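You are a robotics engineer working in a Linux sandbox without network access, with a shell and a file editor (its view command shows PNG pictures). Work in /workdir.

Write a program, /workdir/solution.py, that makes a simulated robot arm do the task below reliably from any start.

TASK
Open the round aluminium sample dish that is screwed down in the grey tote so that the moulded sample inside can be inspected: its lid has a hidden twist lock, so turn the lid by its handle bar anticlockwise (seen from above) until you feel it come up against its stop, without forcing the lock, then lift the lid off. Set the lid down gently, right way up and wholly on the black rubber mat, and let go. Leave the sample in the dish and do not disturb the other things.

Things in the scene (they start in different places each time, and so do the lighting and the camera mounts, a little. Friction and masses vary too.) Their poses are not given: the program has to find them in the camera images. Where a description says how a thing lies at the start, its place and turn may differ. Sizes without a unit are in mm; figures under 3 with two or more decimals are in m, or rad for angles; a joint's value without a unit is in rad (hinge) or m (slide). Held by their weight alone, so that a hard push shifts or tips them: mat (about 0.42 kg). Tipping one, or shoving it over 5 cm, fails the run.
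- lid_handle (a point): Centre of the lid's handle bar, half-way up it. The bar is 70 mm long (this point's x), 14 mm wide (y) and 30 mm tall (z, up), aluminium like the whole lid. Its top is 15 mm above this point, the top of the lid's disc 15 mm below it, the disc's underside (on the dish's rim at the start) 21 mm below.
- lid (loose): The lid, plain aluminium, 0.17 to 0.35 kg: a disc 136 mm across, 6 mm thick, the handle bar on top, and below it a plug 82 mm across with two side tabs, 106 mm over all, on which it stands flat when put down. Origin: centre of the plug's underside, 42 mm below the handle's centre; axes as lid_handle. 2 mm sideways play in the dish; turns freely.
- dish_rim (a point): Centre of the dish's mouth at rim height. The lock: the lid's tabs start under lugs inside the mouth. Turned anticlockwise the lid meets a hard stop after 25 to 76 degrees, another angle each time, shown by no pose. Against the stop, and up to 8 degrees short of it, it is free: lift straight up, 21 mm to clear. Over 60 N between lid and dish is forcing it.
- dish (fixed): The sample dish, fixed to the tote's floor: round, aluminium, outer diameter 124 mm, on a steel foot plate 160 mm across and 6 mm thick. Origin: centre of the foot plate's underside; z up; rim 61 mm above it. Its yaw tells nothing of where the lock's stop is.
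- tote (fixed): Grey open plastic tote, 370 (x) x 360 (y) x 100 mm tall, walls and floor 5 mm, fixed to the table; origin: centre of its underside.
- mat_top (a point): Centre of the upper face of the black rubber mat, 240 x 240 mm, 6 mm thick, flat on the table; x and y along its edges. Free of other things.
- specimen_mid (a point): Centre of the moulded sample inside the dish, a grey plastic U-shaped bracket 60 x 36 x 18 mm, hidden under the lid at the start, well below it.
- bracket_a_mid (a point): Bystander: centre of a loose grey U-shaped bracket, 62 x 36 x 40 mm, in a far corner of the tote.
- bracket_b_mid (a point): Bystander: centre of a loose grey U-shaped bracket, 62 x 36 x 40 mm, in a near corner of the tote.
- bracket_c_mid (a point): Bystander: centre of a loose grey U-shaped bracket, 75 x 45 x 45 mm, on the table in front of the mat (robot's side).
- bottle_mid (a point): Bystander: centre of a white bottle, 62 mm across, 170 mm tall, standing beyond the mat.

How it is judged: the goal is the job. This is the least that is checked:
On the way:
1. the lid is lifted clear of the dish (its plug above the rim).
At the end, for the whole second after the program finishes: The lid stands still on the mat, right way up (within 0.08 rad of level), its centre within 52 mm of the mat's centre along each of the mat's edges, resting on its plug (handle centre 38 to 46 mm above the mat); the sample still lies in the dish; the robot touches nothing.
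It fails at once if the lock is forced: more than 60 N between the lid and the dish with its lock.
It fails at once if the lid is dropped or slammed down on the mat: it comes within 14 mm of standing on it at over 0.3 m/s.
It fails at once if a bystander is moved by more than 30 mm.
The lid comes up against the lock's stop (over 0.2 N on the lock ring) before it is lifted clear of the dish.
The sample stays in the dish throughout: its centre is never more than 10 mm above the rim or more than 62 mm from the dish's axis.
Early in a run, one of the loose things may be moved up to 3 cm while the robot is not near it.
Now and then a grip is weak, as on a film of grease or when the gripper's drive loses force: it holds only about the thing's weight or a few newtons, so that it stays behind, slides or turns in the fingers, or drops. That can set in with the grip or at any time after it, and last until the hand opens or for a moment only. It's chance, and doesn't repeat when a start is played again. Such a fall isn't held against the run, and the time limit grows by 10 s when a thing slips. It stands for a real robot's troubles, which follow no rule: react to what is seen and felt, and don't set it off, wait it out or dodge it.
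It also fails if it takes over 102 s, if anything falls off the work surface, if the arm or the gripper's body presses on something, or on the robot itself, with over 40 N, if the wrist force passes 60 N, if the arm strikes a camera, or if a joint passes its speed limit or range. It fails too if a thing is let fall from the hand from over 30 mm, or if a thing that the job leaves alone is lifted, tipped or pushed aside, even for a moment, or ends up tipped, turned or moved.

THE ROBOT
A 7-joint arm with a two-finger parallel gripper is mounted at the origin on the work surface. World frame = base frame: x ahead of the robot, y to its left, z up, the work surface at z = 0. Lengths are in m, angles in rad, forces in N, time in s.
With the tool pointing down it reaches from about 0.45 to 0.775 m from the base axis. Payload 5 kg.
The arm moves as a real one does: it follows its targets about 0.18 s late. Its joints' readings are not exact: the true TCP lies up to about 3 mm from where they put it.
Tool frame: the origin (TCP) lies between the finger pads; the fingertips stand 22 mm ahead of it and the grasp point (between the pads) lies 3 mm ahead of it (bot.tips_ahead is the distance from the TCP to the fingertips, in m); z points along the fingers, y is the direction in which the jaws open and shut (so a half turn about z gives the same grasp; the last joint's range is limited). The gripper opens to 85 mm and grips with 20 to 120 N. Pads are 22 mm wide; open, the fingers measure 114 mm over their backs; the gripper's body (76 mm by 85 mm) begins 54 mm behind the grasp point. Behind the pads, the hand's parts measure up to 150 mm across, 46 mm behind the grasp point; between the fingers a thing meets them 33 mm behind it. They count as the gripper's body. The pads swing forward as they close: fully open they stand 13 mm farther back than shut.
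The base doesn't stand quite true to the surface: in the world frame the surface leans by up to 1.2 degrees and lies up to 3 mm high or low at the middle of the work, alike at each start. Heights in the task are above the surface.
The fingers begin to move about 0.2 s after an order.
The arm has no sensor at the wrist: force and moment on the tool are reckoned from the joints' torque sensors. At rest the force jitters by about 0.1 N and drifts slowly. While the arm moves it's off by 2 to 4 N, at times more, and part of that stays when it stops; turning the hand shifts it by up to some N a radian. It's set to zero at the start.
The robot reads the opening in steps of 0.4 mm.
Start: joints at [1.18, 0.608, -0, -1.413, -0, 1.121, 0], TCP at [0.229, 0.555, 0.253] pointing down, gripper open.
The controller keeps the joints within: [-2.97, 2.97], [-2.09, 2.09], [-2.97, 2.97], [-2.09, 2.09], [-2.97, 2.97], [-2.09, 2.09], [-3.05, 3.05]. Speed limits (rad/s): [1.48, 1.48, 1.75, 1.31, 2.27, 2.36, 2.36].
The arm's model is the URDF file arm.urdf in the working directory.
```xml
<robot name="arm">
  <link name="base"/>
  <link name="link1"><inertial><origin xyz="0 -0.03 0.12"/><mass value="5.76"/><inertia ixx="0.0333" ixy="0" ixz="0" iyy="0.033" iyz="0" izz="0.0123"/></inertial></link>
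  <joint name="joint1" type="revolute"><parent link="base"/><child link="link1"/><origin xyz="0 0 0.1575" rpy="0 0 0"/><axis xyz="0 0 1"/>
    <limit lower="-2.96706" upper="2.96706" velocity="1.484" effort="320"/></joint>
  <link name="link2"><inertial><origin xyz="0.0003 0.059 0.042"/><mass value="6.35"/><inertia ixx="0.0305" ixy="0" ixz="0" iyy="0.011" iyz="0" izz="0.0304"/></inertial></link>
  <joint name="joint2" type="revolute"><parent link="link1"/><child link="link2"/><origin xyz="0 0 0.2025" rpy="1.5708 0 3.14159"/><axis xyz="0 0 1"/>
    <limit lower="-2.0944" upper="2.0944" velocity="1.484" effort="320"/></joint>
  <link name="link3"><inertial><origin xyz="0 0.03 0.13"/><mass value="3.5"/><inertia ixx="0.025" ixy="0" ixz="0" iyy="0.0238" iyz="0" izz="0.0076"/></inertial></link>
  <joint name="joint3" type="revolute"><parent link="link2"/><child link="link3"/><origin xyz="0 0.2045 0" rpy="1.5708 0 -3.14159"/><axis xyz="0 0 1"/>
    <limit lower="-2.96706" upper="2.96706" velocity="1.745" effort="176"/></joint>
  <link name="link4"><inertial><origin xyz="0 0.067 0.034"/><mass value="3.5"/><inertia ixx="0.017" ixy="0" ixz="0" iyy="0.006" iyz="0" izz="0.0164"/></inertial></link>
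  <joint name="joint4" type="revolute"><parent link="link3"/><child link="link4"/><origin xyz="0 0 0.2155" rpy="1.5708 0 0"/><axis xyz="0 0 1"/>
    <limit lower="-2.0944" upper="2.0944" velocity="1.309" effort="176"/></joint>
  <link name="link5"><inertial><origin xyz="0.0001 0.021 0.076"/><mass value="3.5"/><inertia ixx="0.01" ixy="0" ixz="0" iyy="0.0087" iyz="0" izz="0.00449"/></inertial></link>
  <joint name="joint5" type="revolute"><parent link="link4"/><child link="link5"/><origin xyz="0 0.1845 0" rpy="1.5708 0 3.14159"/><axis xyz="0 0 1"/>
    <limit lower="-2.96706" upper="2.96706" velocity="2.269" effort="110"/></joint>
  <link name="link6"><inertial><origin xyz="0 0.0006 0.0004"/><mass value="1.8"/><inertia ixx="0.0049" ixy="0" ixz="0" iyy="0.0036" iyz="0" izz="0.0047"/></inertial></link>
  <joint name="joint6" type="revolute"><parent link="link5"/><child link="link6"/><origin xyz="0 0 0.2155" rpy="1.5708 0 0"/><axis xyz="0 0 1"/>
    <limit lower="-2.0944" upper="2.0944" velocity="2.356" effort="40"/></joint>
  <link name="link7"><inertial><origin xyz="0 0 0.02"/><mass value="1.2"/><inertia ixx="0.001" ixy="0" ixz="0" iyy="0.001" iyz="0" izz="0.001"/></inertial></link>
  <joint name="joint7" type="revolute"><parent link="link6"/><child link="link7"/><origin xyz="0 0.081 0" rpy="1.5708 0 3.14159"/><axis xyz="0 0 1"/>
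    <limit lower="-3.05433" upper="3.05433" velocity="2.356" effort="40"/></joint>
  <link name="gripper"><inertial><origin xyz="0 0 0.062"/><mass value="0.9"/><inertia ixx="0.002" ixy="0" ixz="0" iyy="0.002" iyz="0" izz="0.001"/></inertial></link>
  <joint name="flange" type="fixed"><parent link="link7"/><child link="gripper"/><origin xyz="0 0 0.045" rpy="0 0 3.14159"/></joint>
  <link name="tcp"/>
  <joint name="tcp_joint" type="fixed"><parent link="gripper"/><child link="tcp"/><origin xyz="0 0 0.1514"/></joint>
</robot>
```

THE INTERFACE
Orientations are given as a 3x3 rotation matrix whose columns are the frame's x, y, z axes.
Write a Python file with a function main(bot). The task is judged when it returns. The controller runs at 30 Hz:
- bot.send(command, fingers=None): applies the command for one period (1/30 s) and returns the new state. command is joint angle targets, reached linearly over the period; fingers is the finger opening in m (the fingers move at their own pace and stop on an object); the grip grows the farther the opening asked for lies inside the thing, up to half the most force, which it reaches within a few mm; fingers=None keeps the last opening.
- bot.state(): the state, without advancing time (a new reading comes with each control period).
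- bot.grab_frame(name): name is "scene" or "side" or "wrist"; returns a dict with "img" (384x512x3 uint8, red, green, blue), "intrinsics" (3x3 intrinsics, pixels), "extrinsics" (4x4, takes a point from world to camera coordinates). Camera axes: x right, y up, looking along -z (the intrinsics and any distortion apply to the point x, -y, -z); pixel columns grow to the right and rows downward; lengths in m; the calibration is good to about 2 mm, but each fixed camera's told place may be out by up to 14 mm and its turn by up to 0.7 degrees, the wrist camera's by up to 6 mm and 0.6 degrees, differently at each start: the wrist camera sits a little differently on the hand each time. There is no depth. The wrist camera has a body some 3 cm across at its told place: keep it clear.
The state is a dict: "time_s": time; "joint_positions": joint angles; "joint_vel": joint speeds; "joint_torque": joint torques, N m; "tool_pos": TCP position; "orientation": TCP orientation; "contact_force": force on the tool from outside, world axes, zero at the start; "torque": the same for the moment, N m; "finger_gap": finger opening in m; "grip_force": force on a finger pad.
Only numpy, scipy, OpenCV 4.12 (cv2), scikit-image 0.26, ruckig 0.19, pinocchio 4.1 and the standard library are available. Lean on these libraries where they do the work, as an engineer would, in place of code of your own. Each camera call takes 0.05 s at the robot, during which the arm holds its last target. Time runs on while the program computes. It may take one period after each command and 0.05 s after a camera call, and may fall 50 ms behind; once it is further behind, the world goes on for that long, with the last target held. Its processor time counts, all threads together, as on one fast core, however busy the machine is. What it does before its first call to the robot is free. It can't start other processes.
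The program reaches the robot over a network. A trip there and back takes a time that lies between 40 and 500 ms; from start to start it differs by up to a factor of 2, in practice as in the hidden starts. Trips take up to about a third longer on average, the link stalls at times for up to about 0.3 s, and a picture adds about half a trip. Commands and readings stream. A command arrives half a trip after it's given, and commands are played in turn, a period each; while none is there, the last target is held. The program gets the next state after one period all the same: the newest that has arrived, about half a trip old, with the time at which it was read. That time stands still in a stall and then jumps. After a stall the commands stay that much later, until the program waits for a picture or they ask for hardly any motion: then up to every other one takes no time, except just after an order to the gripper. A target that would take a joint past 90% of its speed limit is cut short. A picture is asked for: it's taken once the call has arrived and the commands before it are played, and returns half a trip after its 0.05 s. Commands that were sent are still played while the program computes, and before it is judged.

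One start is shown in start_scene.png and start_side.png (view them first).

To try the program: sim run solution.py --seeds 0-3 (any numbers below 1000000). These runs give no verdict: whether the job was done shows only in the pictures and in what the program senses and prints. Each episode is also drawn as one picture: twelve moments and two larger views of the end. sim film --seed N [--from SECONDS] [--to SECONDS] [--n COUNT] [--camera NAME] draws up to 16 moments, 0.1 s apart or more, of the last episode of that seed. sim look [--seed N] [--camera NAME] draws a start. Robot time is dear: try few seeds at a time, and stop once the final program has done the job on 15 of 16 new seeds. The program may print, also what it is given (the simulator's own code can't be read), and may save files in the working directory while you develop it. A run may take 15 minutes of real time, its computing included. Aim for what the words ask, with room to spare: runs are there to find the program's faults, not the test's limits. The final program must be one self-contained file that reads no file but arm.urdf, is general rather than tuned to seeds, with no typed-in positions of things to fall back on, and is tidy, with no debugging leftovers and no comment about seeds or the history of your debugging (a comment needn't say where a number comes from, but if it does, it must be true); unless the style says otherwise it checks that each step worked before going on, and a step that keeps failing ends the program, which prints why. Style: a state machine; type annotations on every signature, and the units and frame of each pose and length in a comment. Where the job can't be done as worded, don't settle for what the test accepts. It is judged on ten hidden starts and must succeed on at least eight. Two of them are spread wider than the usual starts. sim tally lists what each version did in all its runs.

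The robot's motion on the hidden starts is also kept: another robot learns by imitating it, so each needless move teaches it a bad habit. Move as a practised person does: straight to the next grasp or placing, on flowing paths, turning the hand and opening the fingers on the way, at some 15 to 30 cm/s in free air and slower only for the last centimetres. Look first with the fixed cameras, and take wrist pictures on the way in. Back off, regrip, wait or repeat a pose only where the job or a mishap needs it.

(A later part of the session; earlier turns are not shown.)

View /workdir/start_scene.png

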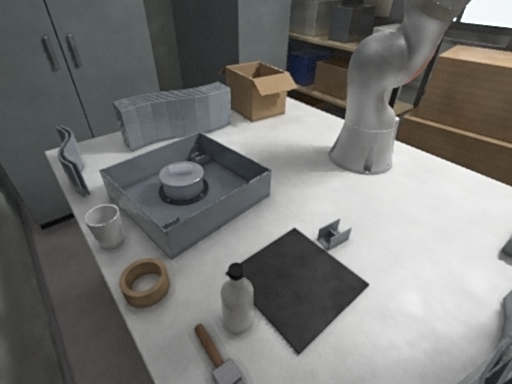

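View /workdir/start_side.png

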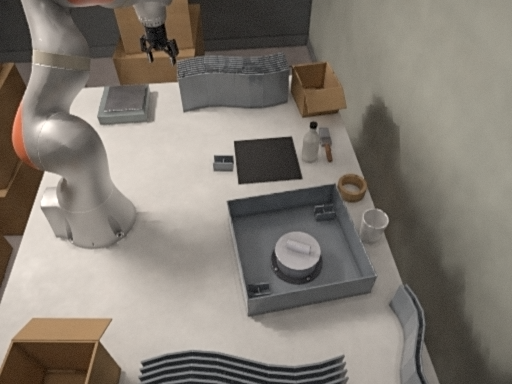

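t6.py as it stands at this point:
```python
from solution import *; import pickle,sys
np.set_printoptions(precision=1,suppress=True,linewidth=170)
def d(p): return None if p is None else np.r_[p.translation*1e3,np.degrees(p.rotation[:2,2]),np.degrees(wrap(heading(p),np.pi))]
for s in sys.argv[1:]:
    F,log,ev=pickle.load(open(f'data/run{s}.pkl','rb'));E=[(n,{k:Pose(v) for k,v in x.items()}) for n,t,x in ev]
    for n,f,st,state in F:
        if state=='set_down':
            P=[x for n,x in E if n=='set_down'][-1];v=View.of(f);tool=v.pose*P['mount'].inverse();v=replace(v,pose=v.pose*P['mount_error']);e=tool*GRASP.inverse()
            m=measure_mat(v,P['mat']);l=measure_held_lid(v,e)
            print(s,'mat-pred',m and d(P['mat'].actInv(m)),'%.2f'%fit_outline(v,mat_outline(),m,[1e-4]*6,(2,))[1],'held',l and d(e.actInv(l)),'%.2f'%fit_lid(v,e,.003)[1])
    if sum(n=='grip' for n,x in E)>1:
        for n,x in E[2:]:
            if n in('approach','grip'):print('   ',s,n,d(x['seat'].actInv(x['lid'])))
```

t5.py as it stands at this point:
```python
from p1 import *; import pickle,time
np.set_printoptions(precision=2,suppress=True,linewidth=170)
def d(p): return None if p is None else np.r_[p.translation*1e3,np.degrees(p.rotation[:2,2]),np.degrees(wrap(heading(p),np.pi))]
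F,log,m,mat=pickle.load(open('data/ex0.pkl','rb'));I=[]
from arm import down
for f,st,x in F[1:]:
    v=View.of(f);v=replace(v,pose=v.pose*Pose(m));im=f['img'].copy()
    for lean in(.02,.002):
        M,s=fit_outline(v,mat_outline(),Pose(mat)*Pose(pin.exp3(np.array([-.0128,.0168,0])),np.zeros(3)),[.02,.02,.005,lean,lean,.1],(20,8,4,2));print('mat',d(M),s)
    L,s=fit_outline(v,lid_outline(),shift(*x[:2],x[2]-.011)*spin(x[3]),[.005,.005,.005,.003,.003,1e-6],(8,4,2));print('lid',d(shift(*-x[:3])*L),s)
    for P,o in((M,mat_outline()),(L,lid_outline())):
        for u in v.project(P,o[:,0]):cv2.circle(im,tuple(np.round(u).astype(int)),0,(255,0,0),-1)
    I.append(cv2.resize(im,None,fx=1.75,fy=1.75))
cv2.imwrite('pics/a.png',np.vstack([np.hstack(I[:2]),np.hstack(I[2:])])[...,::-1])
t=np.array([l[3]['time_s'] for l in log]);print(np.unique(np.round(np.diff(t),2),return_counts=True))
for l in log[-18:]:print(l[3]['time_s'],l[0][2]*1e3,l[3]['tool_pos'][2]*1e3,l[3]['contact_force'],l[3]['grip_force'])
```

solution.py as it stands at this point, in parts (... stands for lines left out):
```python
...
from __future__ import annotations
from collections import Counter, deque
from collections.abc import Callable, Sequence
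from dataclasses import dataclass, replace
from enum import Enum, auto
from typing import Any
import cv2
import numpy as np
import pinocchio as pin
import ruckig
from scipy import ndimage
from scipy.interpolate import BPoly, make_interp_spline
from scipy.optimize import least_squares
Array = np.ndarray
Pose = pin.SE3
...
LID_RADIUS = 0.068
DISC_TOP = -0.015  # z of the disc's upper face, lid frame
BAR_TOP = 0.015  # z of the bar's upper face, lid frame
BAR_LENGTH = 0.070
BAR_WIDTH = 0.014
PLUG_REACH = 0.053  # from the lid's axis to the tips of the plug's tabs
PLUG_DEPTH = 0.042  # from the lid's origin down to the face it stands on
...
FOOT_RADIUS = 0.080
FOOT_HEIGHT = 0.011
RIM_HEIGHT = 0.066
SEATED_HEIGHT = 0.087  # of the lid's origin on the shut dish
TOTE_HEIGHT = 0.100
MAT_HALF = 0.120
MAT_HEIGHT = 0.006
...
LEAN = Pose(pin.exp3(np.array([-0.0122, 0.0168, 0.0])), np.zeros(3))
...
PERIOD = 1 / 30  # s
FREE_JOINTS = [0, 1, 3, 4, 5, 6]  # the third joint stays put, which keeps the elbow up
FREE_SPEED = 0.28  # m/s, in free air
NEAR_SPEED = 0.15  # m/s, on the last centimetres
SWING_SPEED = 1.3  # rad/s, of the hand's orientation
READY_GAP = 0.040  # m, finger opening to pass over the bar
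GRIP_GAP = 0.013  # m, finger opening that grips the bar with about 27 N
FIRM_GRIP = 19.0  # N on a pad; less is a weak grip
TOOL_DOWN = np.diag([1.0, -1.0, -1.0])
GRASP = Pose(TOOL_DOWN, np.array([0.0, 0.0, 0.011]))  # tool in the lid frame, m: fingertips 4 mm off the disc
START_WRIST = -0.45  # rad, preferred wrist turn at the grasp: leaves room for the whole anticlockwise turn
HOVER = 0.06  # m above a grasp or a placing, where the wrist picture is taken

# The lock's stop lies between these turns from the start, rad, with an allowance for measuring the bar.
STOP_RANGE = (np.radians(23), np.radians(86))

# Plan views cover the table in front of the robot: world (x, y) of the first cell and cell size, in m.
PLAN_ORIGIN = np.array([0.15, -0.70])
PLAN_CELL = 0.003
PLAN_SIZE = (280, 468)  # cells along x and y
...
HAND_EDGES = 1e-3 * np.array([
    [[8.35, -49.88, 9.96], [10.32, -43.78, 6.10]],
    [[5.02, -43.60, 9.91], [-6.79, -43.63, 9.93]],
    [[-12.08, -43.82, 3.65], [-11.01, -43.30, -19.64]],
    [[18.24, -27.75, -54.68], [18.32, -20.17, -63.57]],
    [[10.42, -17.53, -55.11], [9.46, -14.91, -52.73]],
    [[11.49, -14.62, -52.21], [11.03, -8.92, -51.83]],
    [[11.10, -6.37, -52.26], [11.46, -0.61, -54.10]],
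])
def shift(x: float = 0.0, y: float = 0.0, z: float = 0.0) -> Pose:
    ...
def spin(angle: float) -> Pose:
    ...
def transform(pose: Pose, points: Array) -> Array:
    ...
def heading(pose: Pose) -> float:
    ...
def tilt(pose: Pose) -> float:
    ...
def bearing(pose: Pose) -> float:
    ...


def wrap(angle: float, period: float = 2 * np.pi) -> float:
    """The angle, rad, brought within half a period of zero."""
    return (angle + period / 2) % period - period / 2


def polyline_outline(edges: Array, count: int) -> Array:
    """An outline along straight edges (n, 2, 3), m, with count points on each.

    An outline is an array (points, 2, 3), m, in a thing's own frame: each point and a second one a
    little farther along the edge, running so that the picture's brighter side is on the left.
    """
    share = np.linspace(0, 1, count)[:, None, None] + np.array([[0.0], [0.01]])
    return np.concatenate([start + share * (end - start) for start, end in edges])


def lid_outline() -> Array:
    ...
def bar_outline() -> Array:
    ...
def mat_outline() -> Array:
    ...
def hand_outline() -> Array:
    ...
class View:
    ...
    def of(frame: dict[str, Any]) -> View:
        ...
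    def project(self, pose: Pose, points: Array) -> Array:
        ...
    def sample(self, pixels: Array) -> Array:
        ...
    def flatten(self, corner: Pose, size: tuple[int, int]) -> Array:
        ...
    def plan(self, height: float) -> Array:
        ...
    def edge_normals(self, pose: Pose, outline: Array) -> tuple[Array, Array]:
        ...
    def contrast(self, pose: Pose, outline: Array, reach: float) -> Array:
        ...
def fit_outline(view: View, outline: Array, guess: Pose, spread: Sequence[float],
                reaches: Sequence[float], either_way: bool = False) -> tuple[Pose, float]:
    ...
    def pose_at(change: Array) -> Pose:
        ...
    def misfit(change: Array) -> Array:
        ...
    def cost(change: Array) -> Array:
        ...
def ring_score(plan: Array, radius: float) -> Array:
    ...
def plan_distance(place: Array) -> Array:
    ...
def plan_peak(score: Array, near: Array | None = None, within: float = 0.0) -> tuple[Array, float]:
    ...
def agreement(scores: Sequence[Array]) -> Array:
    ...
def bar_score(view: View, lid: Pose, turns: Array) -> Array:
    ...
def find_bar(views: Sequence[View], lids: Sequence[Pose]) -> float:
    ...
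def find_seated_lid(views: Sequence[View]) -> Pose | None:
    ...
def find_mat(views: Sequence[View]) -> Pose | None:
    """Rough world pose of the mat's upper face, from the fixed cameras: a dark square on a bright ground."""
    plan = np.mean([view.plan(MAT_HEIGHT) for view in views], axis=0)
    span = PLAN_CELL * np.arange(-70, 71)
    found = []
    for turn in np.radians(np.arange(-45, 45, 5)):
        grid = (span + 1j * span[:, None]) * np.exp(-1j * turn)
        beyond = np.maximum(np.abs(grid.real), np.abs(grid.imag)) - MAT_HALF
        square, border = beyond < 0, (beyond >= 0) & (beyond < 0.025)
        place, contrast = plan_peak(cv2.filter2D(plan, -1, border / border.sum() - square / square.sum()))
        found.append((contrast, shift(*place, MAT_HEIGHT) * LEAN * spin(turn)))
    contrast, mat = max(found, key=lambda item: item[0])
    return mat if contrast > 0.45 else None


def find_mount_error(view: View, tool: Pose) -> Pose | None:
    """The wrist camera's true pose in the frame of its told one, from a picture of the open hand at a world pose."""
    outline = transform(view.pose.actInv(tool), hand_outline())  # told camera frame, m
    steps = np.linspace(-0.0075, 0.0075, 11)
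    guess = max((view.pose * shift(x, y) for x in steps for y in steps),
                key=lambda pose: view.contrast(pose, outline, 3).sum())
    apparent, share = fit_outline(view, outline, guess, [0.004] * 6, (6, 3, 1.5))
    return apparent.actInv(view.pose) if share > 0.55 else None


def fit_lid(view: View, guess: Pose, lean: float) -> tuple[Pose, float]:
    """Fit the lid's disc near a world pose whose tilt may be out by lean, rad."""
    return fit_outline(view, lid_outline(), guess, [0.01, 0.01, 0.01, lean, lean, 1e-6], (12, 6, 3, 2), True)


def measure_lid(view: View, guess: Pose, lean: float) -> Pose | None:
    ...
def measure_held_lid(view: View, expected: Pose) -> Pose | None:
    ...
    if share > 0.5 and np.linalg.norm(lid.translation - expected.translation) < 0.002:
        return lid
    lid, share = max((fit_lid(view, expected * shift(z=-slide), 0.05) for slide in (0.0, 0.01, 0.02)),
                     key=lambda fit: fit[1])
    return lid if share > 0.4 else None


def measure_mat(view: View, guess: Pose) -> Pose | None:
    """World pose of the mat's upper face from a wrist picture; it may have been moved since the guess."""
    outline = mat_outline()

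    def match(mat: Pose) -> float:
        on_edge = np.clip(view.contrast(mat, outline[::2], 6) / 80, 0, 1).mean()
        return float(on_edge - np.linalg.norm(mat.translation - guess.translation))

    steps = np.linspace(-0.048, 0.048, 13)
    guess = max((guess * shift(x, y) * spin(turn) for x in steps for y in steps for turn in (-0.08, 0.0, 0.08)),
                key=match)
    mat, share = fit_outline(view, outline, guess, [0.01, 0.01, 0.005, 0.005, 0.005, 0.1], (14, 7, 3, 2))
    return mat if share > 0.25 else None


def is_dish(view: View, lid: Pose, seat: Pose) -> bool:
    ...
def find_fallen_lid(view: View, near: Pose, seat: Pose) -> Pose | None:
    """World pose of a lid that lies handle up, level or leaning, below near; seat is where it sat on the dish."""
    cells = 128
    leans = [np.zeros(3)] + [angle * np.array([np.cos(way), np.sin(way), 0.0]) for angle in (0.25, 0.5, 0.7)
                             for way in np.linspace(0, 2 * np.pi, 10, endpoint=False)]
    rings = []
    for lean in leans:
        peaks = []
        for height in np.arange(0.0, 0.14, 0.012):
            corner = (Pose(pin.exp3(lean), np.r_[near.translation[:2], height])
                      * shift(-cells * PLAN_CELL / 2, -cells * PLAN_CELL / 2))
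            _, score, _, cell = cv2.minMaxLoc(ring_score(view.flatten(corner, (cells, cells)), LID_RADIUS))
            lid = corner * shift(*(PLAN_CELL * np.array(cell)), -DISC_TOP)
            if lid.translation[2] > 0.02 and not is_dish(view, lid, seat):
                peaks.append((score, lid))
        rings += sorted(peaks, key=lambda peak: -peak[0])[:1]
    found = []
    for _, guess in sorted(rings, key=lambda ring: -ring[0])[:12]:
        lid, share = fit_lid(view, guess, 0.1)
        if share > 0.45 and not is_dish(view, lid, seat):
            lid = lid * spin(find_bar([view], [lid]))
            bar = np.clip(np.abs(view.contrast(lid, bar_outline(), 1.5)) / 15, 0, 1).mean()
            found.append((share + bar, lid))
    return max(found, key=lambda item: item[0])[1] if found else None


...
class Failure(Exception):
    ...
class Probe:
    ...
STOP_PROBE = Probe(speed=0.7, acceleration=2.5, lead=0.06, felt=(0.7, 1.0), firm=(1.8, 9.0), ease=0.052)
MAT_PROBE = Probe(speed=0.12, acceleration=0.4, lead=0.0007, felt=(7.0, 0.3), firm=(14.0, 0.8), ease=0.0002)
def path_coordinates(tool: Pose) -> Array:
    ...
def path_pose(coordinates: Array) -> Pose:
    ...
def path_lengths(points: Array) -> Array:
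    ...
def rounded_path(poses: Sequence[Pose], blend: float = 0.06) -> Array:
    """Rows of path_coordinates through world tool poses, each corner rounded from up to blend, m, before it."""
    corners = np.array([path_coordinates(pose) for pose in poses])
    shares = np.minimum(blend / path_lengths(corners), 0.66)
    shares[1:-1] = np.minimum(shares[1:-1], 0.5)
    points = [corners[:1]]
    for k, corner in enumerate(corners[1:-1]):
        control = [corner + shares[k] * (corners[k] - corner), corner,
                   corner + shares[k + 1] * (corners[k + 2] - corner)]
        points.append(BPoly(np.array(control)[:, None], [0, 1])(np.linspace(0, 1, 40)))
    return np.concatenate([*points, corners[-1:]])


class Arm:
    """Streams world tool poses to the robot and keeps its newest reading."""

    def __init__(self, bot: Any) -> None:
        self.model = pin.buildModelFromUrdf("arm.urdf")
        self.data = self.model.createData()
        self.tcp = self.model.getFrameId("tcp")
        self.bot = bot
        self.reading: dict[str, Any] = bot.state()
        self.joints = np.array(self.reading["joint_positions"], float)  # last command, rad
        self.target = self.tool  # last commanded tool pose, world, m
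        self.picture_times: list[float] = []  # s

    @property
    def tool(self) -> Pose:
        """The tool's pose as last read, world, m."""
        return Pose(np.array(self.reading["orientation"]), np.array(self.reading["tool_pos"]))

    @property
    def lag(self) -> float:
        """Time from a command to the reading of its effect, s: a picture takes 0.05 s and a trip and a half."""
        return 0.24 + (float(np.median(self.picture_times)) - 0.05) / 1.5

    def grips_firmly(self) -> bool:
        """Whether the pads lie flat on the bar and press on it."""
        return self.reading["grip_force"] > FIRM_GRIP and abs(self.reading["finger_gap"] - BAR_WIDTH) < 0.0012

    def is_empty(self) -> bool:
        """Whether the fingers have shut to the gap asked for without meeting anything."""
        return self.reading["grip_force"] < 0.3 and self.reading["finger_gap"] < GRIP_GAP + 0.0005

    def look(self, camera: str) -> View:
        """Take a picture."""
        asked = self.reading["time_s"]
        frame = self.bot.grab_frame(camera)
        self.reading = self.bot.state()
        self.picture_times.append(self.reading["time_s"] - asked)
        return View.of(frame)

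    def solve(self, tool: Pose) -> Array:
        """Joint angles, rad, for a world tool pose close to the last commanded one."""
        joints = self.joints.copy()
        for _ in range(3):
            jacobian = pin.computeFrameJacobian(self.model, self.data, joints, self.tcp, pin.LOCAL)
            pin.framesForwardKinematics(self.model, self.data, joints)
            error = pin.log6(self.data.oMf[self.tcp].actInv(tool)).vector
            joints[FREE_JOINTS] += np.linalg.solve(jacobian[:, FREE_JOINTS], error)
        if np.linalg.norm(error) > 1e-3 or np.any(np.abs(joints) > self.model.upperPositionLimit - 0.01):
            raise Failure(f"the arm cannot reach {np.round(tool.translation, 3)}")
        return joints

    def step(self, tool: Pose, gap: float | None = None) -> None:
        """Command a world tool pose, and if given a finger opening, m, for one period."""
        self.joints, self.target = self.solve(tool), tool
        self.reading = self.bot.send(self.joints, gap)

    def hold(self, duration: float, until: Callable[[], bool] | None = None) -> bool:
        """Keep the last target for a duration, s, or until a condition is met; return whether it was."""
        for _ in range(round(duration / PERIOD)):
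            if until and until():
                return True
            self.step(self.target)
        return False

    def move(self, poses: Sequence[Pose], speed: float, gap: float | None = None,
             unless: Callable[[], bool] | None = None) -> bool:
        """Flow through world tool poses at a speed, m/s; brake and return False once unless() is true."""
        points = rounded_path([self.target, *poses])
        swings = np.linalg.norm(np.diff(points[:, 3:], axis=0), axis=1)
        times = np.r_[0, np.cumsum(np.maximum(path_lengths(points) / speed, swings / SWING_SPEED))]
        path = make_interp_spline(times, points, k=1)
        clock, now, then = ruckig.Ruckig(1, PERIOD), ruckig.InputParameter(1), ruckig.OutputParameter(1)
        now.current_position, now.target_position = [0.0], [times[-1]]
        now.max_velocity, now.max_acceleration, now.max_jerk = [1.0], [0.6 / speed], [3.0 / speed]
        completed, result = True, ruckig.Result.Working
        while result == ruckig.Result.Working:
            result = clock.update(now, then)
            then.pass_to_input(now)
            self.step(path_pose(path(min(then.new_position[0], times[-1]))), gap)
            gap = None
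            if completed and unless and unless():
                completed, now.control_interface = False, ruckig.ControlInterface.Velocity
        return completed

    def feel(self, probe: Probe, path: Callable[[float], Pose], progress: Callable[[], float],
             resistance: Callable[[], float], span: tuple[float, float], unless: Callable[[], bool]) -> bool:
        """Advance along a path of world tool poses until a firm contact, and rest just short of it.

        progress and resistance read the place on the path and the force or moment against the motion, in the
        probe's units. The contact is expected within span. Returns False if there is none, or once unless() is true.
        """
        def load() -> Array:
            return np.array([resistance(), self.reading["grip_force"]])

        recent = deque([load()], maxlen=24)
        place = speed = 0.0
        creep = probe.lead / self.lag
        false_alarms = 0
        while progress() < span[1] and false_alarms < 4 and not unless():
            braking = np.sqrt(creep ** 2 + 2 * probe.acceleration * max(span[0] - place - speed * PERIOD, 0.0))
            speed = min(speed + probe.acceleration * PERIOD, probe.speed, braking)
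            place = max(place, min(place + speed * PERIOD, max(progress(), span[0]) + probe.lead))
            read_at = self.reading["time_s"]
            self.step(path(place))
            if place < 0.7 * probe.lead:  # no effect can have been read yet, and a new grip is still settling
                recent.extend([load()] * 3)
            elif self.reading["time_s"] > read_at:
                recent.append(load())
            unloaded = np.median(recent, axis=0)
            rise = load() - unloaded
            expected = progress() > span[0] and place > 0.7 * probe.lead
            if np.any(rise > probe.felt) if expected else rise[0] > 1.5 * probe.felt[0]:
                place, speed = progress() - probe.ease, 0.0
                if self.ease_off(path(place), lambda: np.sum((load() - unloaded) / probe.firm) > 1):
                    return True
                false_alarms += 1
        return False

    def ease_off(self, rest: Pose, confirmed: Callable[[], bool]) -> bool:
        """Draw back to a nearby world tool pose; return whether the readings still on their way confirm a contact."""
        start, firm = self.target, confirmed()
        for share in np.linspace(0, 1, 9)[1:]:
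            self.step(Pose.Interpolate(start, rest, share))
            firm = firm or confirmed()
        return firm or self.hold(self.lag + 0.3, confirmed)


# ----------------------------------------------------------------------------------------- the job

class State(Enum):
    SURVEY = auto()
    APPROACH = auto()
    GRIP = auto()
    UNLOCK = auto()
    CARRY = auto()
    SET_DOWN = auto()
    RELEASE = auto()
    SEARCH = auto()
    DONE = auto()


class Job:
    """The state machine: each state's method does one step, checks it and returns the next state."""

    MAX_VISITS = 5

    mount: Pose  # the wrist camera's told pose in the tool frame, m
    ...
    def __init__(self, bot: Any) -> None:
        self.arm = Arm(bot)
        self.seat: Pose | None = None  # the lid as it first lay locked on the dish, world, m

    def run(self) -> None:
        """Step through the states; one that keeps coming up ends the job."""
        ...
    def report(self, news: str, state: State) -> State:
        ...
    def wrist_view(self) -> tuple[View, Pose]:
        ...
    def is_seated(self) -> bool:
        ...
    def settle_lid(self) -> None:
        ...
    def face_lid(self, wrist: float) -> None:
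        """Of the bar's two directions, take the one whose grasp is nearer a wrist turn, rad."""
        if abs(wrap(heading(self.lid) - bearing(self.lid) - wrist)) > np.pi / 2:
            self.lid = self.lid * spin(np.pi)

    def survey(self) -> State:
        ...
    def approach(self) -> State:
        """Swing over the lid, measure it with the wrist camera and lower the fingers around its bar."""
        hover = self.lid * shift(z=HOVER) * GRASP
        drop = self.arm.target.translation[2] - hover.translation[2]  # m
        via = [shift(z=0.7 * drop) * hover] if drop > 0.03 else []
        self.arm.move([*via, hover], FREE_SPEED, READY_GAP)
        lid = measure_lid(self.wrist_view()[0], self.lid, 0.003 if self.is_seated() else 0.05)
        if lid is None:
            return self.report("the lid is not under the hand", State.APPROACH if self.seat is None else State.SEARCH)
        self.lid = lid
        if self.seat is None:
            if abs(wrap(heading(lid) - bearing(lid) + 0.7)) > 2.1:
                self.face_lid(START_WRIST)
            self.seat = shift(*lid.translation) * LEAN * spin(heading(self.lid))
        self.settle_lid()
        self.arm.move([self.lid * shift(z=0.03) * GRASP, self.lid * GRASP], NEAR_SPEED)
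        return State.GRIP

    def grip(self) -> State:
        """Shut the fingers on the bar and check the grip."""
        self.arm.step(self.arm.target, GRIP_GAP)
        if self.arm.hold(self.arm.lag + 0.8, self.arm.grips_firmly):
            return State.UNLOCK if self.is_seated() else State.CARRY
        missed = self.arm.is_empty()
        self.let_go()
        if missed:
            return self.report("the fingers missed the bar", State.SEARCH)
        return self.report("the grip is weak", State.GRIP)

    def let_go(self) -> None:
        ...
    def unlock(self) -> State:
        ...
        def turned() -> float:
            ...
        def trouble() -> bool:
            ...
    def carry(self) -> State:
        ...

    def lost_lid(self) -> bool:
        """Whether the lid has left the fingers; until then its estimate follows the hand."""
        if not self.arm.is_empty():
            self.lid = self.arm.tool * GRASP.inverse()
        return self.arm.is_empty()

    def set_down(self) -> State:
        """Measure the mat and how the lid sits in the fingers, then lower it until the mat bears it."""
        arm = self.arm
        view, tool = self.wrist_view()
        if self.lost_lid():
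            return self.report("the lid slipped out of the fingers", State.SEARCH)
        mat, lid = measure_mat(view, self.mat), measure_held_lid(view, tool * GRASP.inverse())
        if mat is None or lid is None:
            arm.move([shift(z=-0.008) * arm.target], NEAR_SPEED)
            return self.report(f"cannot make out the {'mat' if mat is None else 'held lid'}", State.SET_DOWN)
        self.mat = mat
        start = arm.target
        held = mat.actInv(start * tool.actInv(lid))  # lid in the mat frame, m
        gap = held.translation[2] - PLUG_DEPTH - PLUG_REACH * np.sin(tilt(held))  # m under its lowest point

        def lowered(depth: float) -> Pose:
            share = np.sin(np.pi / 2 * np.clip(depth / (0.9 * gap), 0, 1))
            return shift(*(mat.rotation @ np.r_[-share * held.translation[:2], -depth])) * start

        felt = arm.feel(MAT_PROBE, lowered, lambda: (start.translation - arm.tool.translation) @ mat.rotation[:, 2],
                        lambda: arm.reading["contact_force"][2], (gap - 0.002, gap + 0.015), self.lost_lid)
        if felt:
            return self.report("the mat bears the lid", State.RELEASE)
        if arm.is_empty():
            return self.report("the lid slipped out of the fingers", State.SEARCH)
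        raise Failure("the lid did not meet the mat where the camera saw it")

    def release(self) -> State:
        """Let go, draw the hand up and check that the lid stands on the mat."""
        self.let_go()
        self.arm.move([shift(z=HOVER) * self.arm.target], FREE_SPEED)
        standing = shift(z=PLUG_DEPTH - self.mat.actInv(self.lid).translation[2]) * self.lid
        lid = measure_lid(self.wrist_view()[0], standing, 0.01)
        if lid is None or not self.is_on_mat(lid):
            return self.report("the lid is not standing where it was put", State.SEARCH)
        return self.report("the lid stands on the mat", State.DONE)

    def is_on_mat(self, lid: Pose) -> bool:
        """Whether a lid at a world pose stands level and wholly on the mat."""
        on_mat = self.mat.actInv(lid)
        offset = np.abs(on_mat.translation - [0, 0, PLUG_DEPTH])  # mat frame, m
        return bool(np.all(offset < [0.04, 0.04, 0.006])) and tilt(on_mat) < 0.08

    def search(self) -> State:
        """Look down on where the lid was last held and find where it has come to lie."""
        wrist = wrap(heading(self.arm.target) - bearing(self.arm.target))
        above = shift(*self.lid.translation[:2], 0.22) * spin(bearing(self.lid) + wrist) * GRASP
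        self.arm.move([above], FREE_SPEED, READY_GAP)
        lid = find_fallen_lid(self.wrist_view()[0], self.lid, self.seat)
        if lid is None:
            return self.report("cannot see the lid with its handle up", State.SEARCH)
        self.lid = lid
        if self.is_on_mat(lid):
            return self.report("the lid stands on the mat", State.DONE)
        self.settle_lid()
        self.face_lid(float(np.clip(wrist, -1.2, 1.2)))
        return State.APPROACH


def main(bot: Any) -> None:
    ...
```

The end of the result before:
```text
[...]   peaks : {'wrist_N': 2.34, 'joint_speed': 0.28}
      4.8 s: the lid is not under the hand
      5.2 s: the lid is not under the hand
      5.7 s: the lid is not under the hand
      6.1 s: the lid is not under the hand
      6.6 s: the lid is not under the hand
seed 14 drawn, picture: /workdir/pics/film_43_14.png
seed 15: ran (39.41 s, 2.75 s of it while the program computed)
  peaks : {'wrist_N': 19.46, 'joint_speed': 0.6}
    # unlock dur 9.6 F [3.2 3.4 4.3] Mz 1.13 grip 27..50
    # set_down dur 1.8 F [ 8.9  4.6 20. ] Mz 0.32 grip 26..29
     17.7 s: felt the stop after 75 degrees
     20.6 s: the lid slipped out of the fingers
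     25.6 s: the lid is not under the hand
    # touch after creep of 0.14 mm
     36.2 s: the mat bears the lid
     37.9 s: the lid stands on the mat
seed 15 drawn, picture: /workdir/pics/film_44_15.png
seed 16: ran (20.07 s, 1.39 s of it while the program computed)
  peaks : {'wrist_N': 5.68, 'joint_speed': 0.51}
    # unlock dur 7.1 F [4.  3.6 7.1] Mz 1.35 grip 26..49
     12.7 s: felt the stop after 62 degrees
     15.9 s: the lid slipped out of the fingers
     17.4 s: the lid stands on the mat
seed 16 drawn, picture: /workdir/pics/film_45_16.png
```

```bash
cd /workdir; cat > t7.py <<'E'
from solution import *; import pickle,sys
np.set_printoptions(precision=1,suppress=True,linewidth=170)
def d(p): return None if p is None else np.r_[p.translation*1e3,np.degrees(p.rotation[:2,2]),np.degrees(wrap(heading(p),np.pi))]
I=[]
for s in sys.argv[1:]:
    F,log,ev=pickle.load(open(f'data/run{s}.pkl','rb'));E=[(n,t,{k:Pose(v) for k,v in x.items()}) for n,t,x in ev]
    for n,f,st,state in (F[3:4] if s=='14i' else F[4:]):
        if state=='release':continue
        P=next((x for n,t,x in E if t>=st['time_s']),E[-1][2]);v=View.of(f);tool=v.pose*P['mount'].inverse();v=replace(v,pose=v.pose*P['mount_error']);im=f['img'].copy();L=P['lid']
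        if state=='set_down':L=measure_held_lid(v,tool*GRASP.inverse());print('  held',d((tool*GRASP.inverse()).actInv(L)))
        for o in(lid_outline(),bar_outline()):
            for u in v.project(L,o[:,0]):cv2.circle(im,tuple(np.round(u).astype(int)),0,(255,0,0),-1)
        cv2.putText(im,s+state,(5,20),0,.6,(255,255,0));I.append(im);print(s,state,d(L))
while len(I)%4:I.append(I[0]*0)
cv2.imwrite('pics/a.png',np.vstack([np.hstack(I[i:i+4]) for i in range(0,len(I),4)])[...,::-1])
E
python3 t7.py 14i 12i 13i 15i
```

View /workdir/pics/a.png

```text
14i approach [645.  207.5  87.    1.    0.7  32.5]
12i search [619.1 163.8  94.9  -7.2  12.7 -26.2]
12i approach [618.7 162.3  96.3  -8.3  12.4 -27.1]
  held [ 0.1 -0.6 -0.  -0.   0.   0. ]
12i set_down [ 628.5 -234.   110.2    1.     0.7  -27.1]
13i search [619.1 120.9  95.5   1.6  16.5 -30.5]
13i approach [618.7 120.1  96.3   1.1  17.7 -30. ]
  held [ 0.6  0.2  1.5 -0.2 -0.2 -0. ]
13i set_down [ 509.5 -182.5  114.2    0.8    0.7  -30. ]
15i search [732.5  93.9  27.3  -4.5  35.7  59.5]
15i approach [732.5  93.9  27.3  -4.5  35.7  59.5]
15i search [733.6  79.7  34.8  -0.9   0.9  65.4]
15i approach [734.4  79.1  35.7   0.2  -0.1  65.6]
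  held [ 0.7  0.2  1.1  0.3  0.1 -0. ]
15i set_down [622.9 282.6 105.1   1.    1.   65.7]
```

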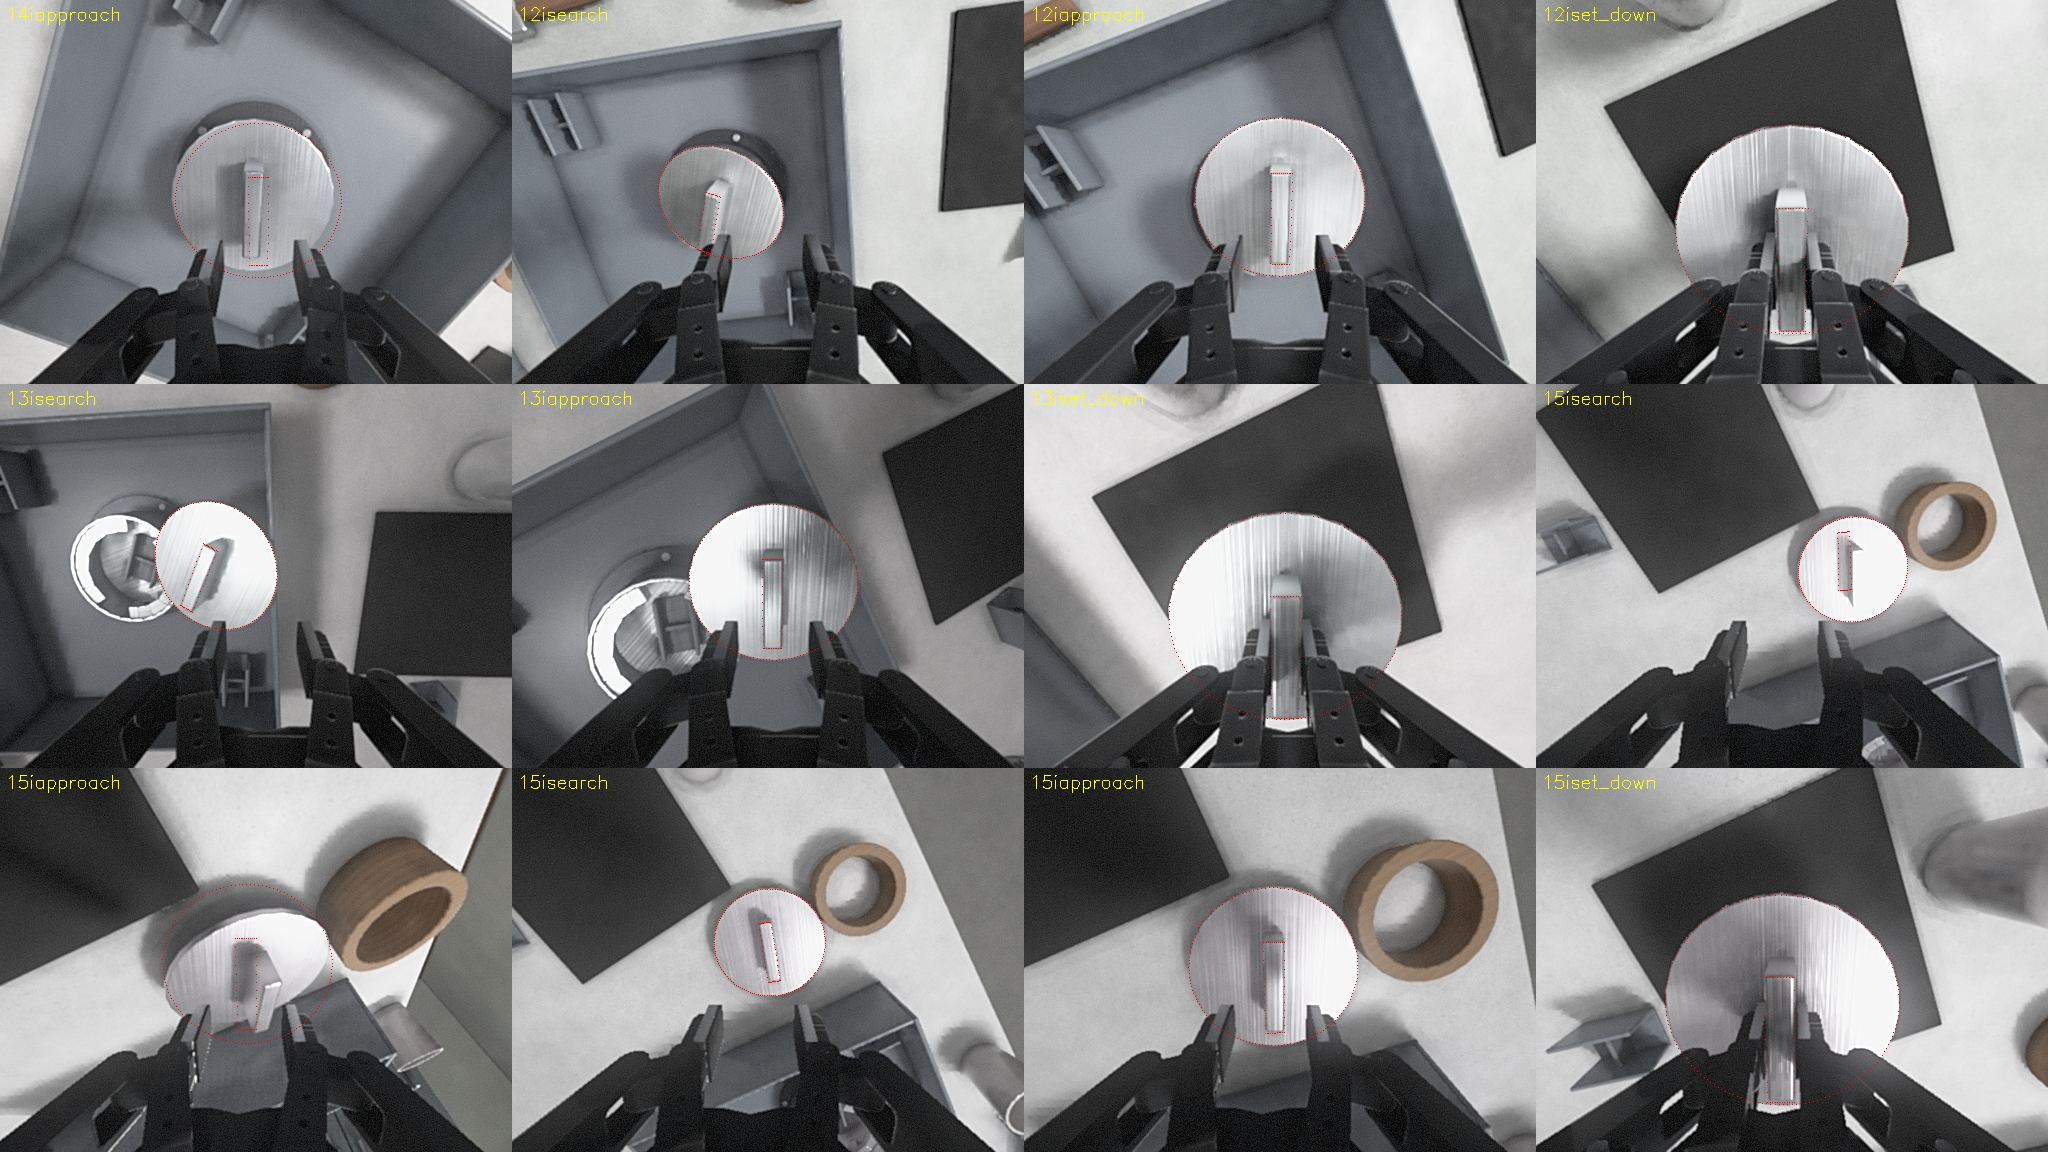

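```bash
cd /workdir; python3 - <<'E'
s=open('solution.py').read()
def cut(a,b,new):
    global s
    i=s.index(a);j=s.index(b,i);s=s[:i]+new+s[j:]
def rep(a,b):
    global s
    assert a in s,a
    s=s.replace(a,b)
cut("def fit_lid","def measure_mat",'''def best_disc(view: View, plane: Pose, cells: int) -> tuple[float, Pose]:
    """Score and world pose of the likeliest lid whose disc lies in a square of cells about a world pose."""
    corner = plane * shift(-cells * PLAN_CELL / 2, -cells * PLAN_CELL / 2)
    _, score, _, cell = cv2.minMaxLoc(ring_score(view.flatten(corner, (cells, cells)), LID_RADIUS))
    return score, corner * shift(*(PLAN_CELL * np.array(cell)), -DISC_TOP)


def fit_lid(view: View, guess: Pose, lean: float) -> tuple[Pose, float]:
    """Fit the lid's disc near a world pose whose tilt may be out by lean, rad."""
    spread = [0.01, 0.01, 0.01, lean, lean, 1e-6]
    return max((fit_outline(view, lid_outline(), guess, spread, reaches, True) for reaches in ((4, 2), (12, 5, 2))),
               key=lambda fit: fit[1])


def measure_lid(view: View, guess: Pose, lean: float) -> Pose | None:
    """World pose of the lid near a guess, from a wrist picture; lean, rad, is how far its tilt may be out."""
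    discs = sorted((best_disc(view, guess * shift(z=DISC_TOP + error), 84) for error in np.linspace(-0.018, 0.018, 7)),
                   key=lambda disc: -disc[0])
    lid, share = max((fit_lid(view, disc, lean) for _, disc in discs[:2]), key=lambda fit: fit[1])
    return lid * spin(find_bar([view], [lid])) if share > 0.5 else None


def measure_held_lid(view: View, expected: Pose) -> Pose | None:
    """World pose of the lid in the fingers, which may have slid down or swung from the expected one."""
    lid, share = fit_lid(view, expected, 0.003)
    if share > 0.55 and np.linalg.norm(lid.translation - expected.translation) < SLIDE:
        return lid
    lid, share = max((fit_lid(view, expected * shift(z=-slide), 0.05) for slide in (0.0, 0.01, 0.02)),
                     key=lambda fit: fit[1])
    return lid if share > 0.4 else None


''')
cut("    cells = 128\n","    leans =","")
cut("        peaks = []","    found = []",'''        discs = [best_disc(view, Pose(pin.exp3(lean), np.r_[near.translation[:2], height]), 128)
                 for height in np.arange(0.0, 0.14, 0.012)]
        rings += sorted((disc for disc in discs if possible(disc[1], 0.015)), key=lambda disc: -disc[0])[:1]
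''') if False else None
i=s.index("        peaks = []");j=s.index("    found = []",i)
s=s[:i]+'''        discs = [best_disc(view, Pose(pin.exp3(lean), np.r_[near.translation[:2], height]), 128)
                 for height in np.arange(0.0, 0.14, 0.012)]
        rings += sorted((disc for disc in discs if possible(disc[1], 0.02)), key=lambda disc: -disc[0])[:1]
'''+s[j:]
rep("    leans = [",'''    def possible(lid: Pose, allowance: float) -> bool:
        return clearance(seat.actInv(lid)) + SEATED_HEIGHT > -allowance and not is_dish(view, lid, seat)

    leans = [''')
rep("share > 0.45 and not is_dish(view, lid, seat)","share > 0.45 and possible(lid, 0.01)")
rep("def polyline_outline",'''def clearance(lid: Pose) -> float:
    """The z of the lid's lowest point, m, in the frame its pose is given in."""
    upright, aslant = np.cos(tilt(lid)), np.sin(tilt(lid))
    depth = max(PLUG_DEPTH * upright + PLUG_REACH * aslant, -DISC_BOTTOM * upright + LID_RADIUS * aslant)
    return float(lid.translation[2] - depth)


def polyline_outline''')
rep("BAR_TOP = ","DISC_BOTTOM = -0.021  # z of its underside, lid frame\nBAR_TOP = ")
rep("HOVER = 0.06","SLIDE = 0.003  # m; a held lid farther than this from where it was gripped has slid\nHOVER = 0.06")
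rep("on the dish, world, m\n","on the dish, world, m\n        self.slipped = False  # whether the lid has ever slid or dropped\n        self.failed_searches = 0\n")
cut("    def set_down","    def release",'''    def set_down(self) -> State:
        """Measure the mat and how the lid sits in the fingers, then lower it until the mat bears it."""
        arm = self.arm
        view, tool = self.wrist_view()
        if self.lost_lid():
            return self.report("the lid slipped out of the fingers", State.SEARCH)
        expected = tool * GRASP.inverse()
        mat, lid = measure_mat(view, self.mat), measure_held_lid(view, expected)
        if mat is None or lid is None:
            arm.move([shift(z=0.02 if mat is None else 0.0) * self.other_view(arm.target, 0.6)], NEAR_SPEED)
            return self.report(f"cannot make out the {'mat' if mat is None else 'held lid'}", State.SET_DOWN)
        self.mat = mat
        self.slipped |= bool(np.linalg.norm(lid.translation - expected.translation) > SLIDE)
        start, grip = arm.target, arm.reading["grip_force"]
        held = mat.actInv(start * tool.actInv(lid))  # lid in the mat frame, m
        gap = clearance(held)  # m
        off_centre = held.translation[:2] if gap > 0.02 else np.zeros(2)  # mat frame, m

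        def lowered(depth: float) -> Pose:
            share = np.sin(np.pi / 2 * np.clip(depth / max(0.9 * gap, 0.01), 0, 1))
            return shift(*(mat.rotation @ np.r_[-share * off_centre, -depth])) * start

        def trouble() -> bool:
            return self.lost_lid() or (not self.slipped and arm.reading["grip_force"] < grip - 0.7)

        margin = 0.004 if self.slipped else 0.002  # m above the expected touch, from where it is felt for
        if arm.feel(MAT_PROBE, lowered, lambda: (start.translation - arm.tool.translation) @ mat.rotation[:, 2],
                    lambda: arm.reading["contact_force"][2], (gap - margin, gap + 0.012), trouble):
            return self.report("the mat bears the lid", State.RELEASE)
        self.slipped = True
        return self.report("the lid slid in the fingers or did not meet the mat", State.SET_DOWN)

    @staticmethod
    def other_view(tool: Pose, angle: float) -> Pose:
        """A world tool pose turned about its z by an angle, rad, towards the middle of the wrist's range."""
        return tool * spin(np.copysign(angle, wrap(heading(tool) - bearing(tool))))

''')
cut("        wrist = wrap(heading(self.arm.target)","        self.lid = lid\n        if self.is_on_mat",'''        self.slipped = True
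        height = 0.22 + 0.02 * self.failed_searches  # world, m
        above = shift(*self.lid.translation[:2], height) * spin(heading(self.arm.target)) * GRASP
        if self.failed_searches or abs(wrap(heading(above) - bearing(above))) > 2.8:
            above = self.other_view(above, 1.5)
        self.arm.move([above], FREE_SPEED, READY_GAP)
        lid = find_fallen_lid(self.wrist_view()[0], self.lid, self.seat)
        if lid is None:
            self.failed_searches += 1
            return self.report("cannot see the lid with its handle up", State.SEARCH)
''')
rep("        self.face_lid(float(np.clip(wrist, -1.2, 1.2)))","        self.face_lid(float(np.clip(wrist_turn(above), -1.2, 1.2)))")
import re
s=re.sub(r"wrap\(heading\(([\w.]+)\) - bearing\(\1\)\)",r"wrist_turn(\1)",s)
rep("def clearance",'''def wrist_turn(pose: Pose) -> float:
    """Heading of a world pose counted from its bearing, rad: for the tool, about minus the last joint's angle."""
    return wrap(heading(pose) - bearing(pose))


def clearance''')
rep("wrap(heading(self.lid) - bearing(self.lid) - wrist)","wrap(wrist_turn(self.lid) - wrist)")
rep("abs(wrap(heading(lid) - bearing(lid) + 0.7)) > 2.1","not -2.8 < wrist_turn(lid) < 1.4")
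rep('''        return self.report("the grip is weak"''','''        self.arm.hold(self.arm.lag + 0.5, lambda: self.arm.reading["finger_gap"] > 0.03)
        return self.report("the grip is weak"''')
open('solution.py','w').write(s)
E
cat > t8.py <<'E'
from solution import *; import pickle,glob,time
np.set_printoptions(precision=1,suppress=True,linewidth=190);rng=np.random.default_rng(0)
def d(p): return np.full(4,999.) if p is None else np.r_[p.translation*1e3,np.degrees(wrap(heading(p),np.pi))]
for fn in sorted(glob.glob('data/run*.pkl')):
    F,log,ev=pickle.load(open(fn,'rb'));E=[(n,t,{k:Pose(v) for k,v in x.items()}) for n,t,x in ev];o=[fn[8:-4]]
    for k,(n,f,st,state) in enumerate(F):
        if k<3:continue
        P=[x for n,t,x in E if t<st['time_s']][-1];v=View.of(f);tool=v.pose*P['mount'].inverse();v=replace(v,pose=v.pose*P['mount_error'])
        if k==3:
            t=time.time();L=measure_lid(v,P['lid'],.003);t=time.time()-t
            o+=['lid',d(P['lid'].actInv(L)),'%.2f %.2fs'%(fit_lid(v,L,.003)[1],t),np.abs([d(measure_lid(v,shift(*rng.uniform(-.02,.02,2),rng.uniform(-.006,.006))*P['lid'],.003))-d(L) for _ in range(4)]).max(0)]
        if state=='set_down':
            M=measure_mat(v,P['mat']);e=tool*GRASP.inverse();H=measure_held_lid(v,e)
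            o+=['mat',np.abs([d(measure_mat(v,P['mat']*shift(.033*np.cos(a),.033*np.sin(a))*spin(rng.uniform(-.06,.06))))-d(M) for a in range(6)]).max(0),'held',d(e.actInv(H))[2].round(1),np.array([(clearance(measure_held_lid(v,e*shift(z=z)))-clearance(H))*1e3 for z in(.005,.012,.02)])]
        if state=='search' and 'i' in o[0]:
            L=find_fallen_lid(v,P['lid'],P['seat']);o+=['\n      fallen',d(L),L and round(np.degrees(tilt(L)))]
    print(*o)
F,log,ev=pickle.load(open('data/run11.pkl','rb'))
print([(round(float(l[3]['tool_pos'][2])*1e3,1),round(l[3]['grip_force'],1)) for l in log if 12.45<l[3]['time_s']<13])
E
python3 t8.py
```

```text
0 lid [-12.3   4.8   0.    1. ] 0.87 0.07s [0. 0. 0. 0.] mat [0. 0. 0. 0.] held -0.0 [-1.7 -0.3 -0.4]
1 lid [-12.2   2.8  -5.6   0.2] 0.87 0.06s [0. 0. 0. 0.] mat [0. 0. 0. 0.] held 1.2 [0.5 0.9 0.8]
10 lid [ -1.2 -13.4  -2.7  -0. ] 0.88 0.06s [0. 0. 0. 0.]
10i lid [ -1.2 -13.4  -2.6  -0. ] 0.89 0.06s [0.  0.  0.  0.2] 
      fallen [ 584.5 -154.3   84.7   68.5] 1 mat [0. 0. 0. 0.] held 1.0 [0.1 0.1 0.2]
11 lid [ 2.1  7.1  0.7 -1. ] 0.91 0.06s [0. 0. 0. 0.] mat [0. 0. 0. 0.] held 1.4 [-0.4 -0.4 -0.4]
12 lid [ 4.1  0.4 -6.2 -0.5] 0.89 0.06s [0. 0. 0. 0.]
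12i lid [ 4.1  0.5 -6.2 -0.5] 0.89 0.06s [0. 0. 0. 0.] 
      fallen [619.1 163.8  95.  -26.2] 15 mat [0. 0. 0. 0.] held -0.0 [-0.3  0.1  0. ]
13 lid [-1.4  5.8 -7.7  0.8] 0.91 0.05s [0. 0. 0. 0.] mat [0. 0. 0. 0.] held 1.8 [0.5 0.5 0.4]
13i lid [-1.4  5.8 -7.7  0.8] 0.91 0.05s [0. 0. 0. 0.] 
      fallen [619.  120.9  95.3 -30.6] 17 mat [0. 0. 0. 0.] held 1.5 [0.5 0.5 0.5]
14i lid [ 2.7  4.6 -7.4 -2.8] 0.87 0.06s [0. 0. 0. 0.]
15i lid [ 3.  -4.2 -3.9 -0. ] 0.87 0.06s [0.1 0.  0.1 0. ] 
      fallen [734.6  78.2  33.4  64.9] 3 
      fallen [733.7  79.7  34.8  65.3] 1 mat [0. 0. 0. 0.] held 1.1 [-0.7 -0.7 -0.7]
Traceback (most recent call last):
  File "/workdir/t8.py", line 14, in <module>
    o+=['mat',np.abs([d(measure_mat(v,P['mat']*shift(.033*np.cos(a),.033*np.sin(a))*spin(rng.uniform(-.06,.06))))-d(M) for a in range(6)]).max(0),'held',d(e.actInv(H))[2].round(1),np.array([(clearance(measure_held_lid(v,e*shift(z=z)))-clearance(H))*1e3 for z in(.005,.012,.02)])]
                                                                                                                                                           ~~~~~~~~^^^
Boost.Python.ArgumentError: Python argument types in
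    SE3.actInv(SE3, NoneType)
did not match C++ signature:
    actInv(pinocchio::SE3Tpl<double, 0> {lvalue} self, pinocchio::InertiaTpl<double, 0> inertia)
    actInv(pinocchio::SE3Tpl<double, 0> {lvalue} self, pinocchio::ForceTpl<double, 0> force)
    actInv(pinocchio::SE3Tpl<double, 0> {lvalue} self, pinocchio::MotionTpl<double, 0> motion)
    actInv(pinocchio::SE3Tpl<double, 0> {lvalue} self, pinocchio::SE3Tpl<double, 0> M)
    actInv(pinocchio::SE3Tpl<double, 0> {lvalue} self, Eigen::Matrix<double, 3, 1, 0, 3, 1> point)
```

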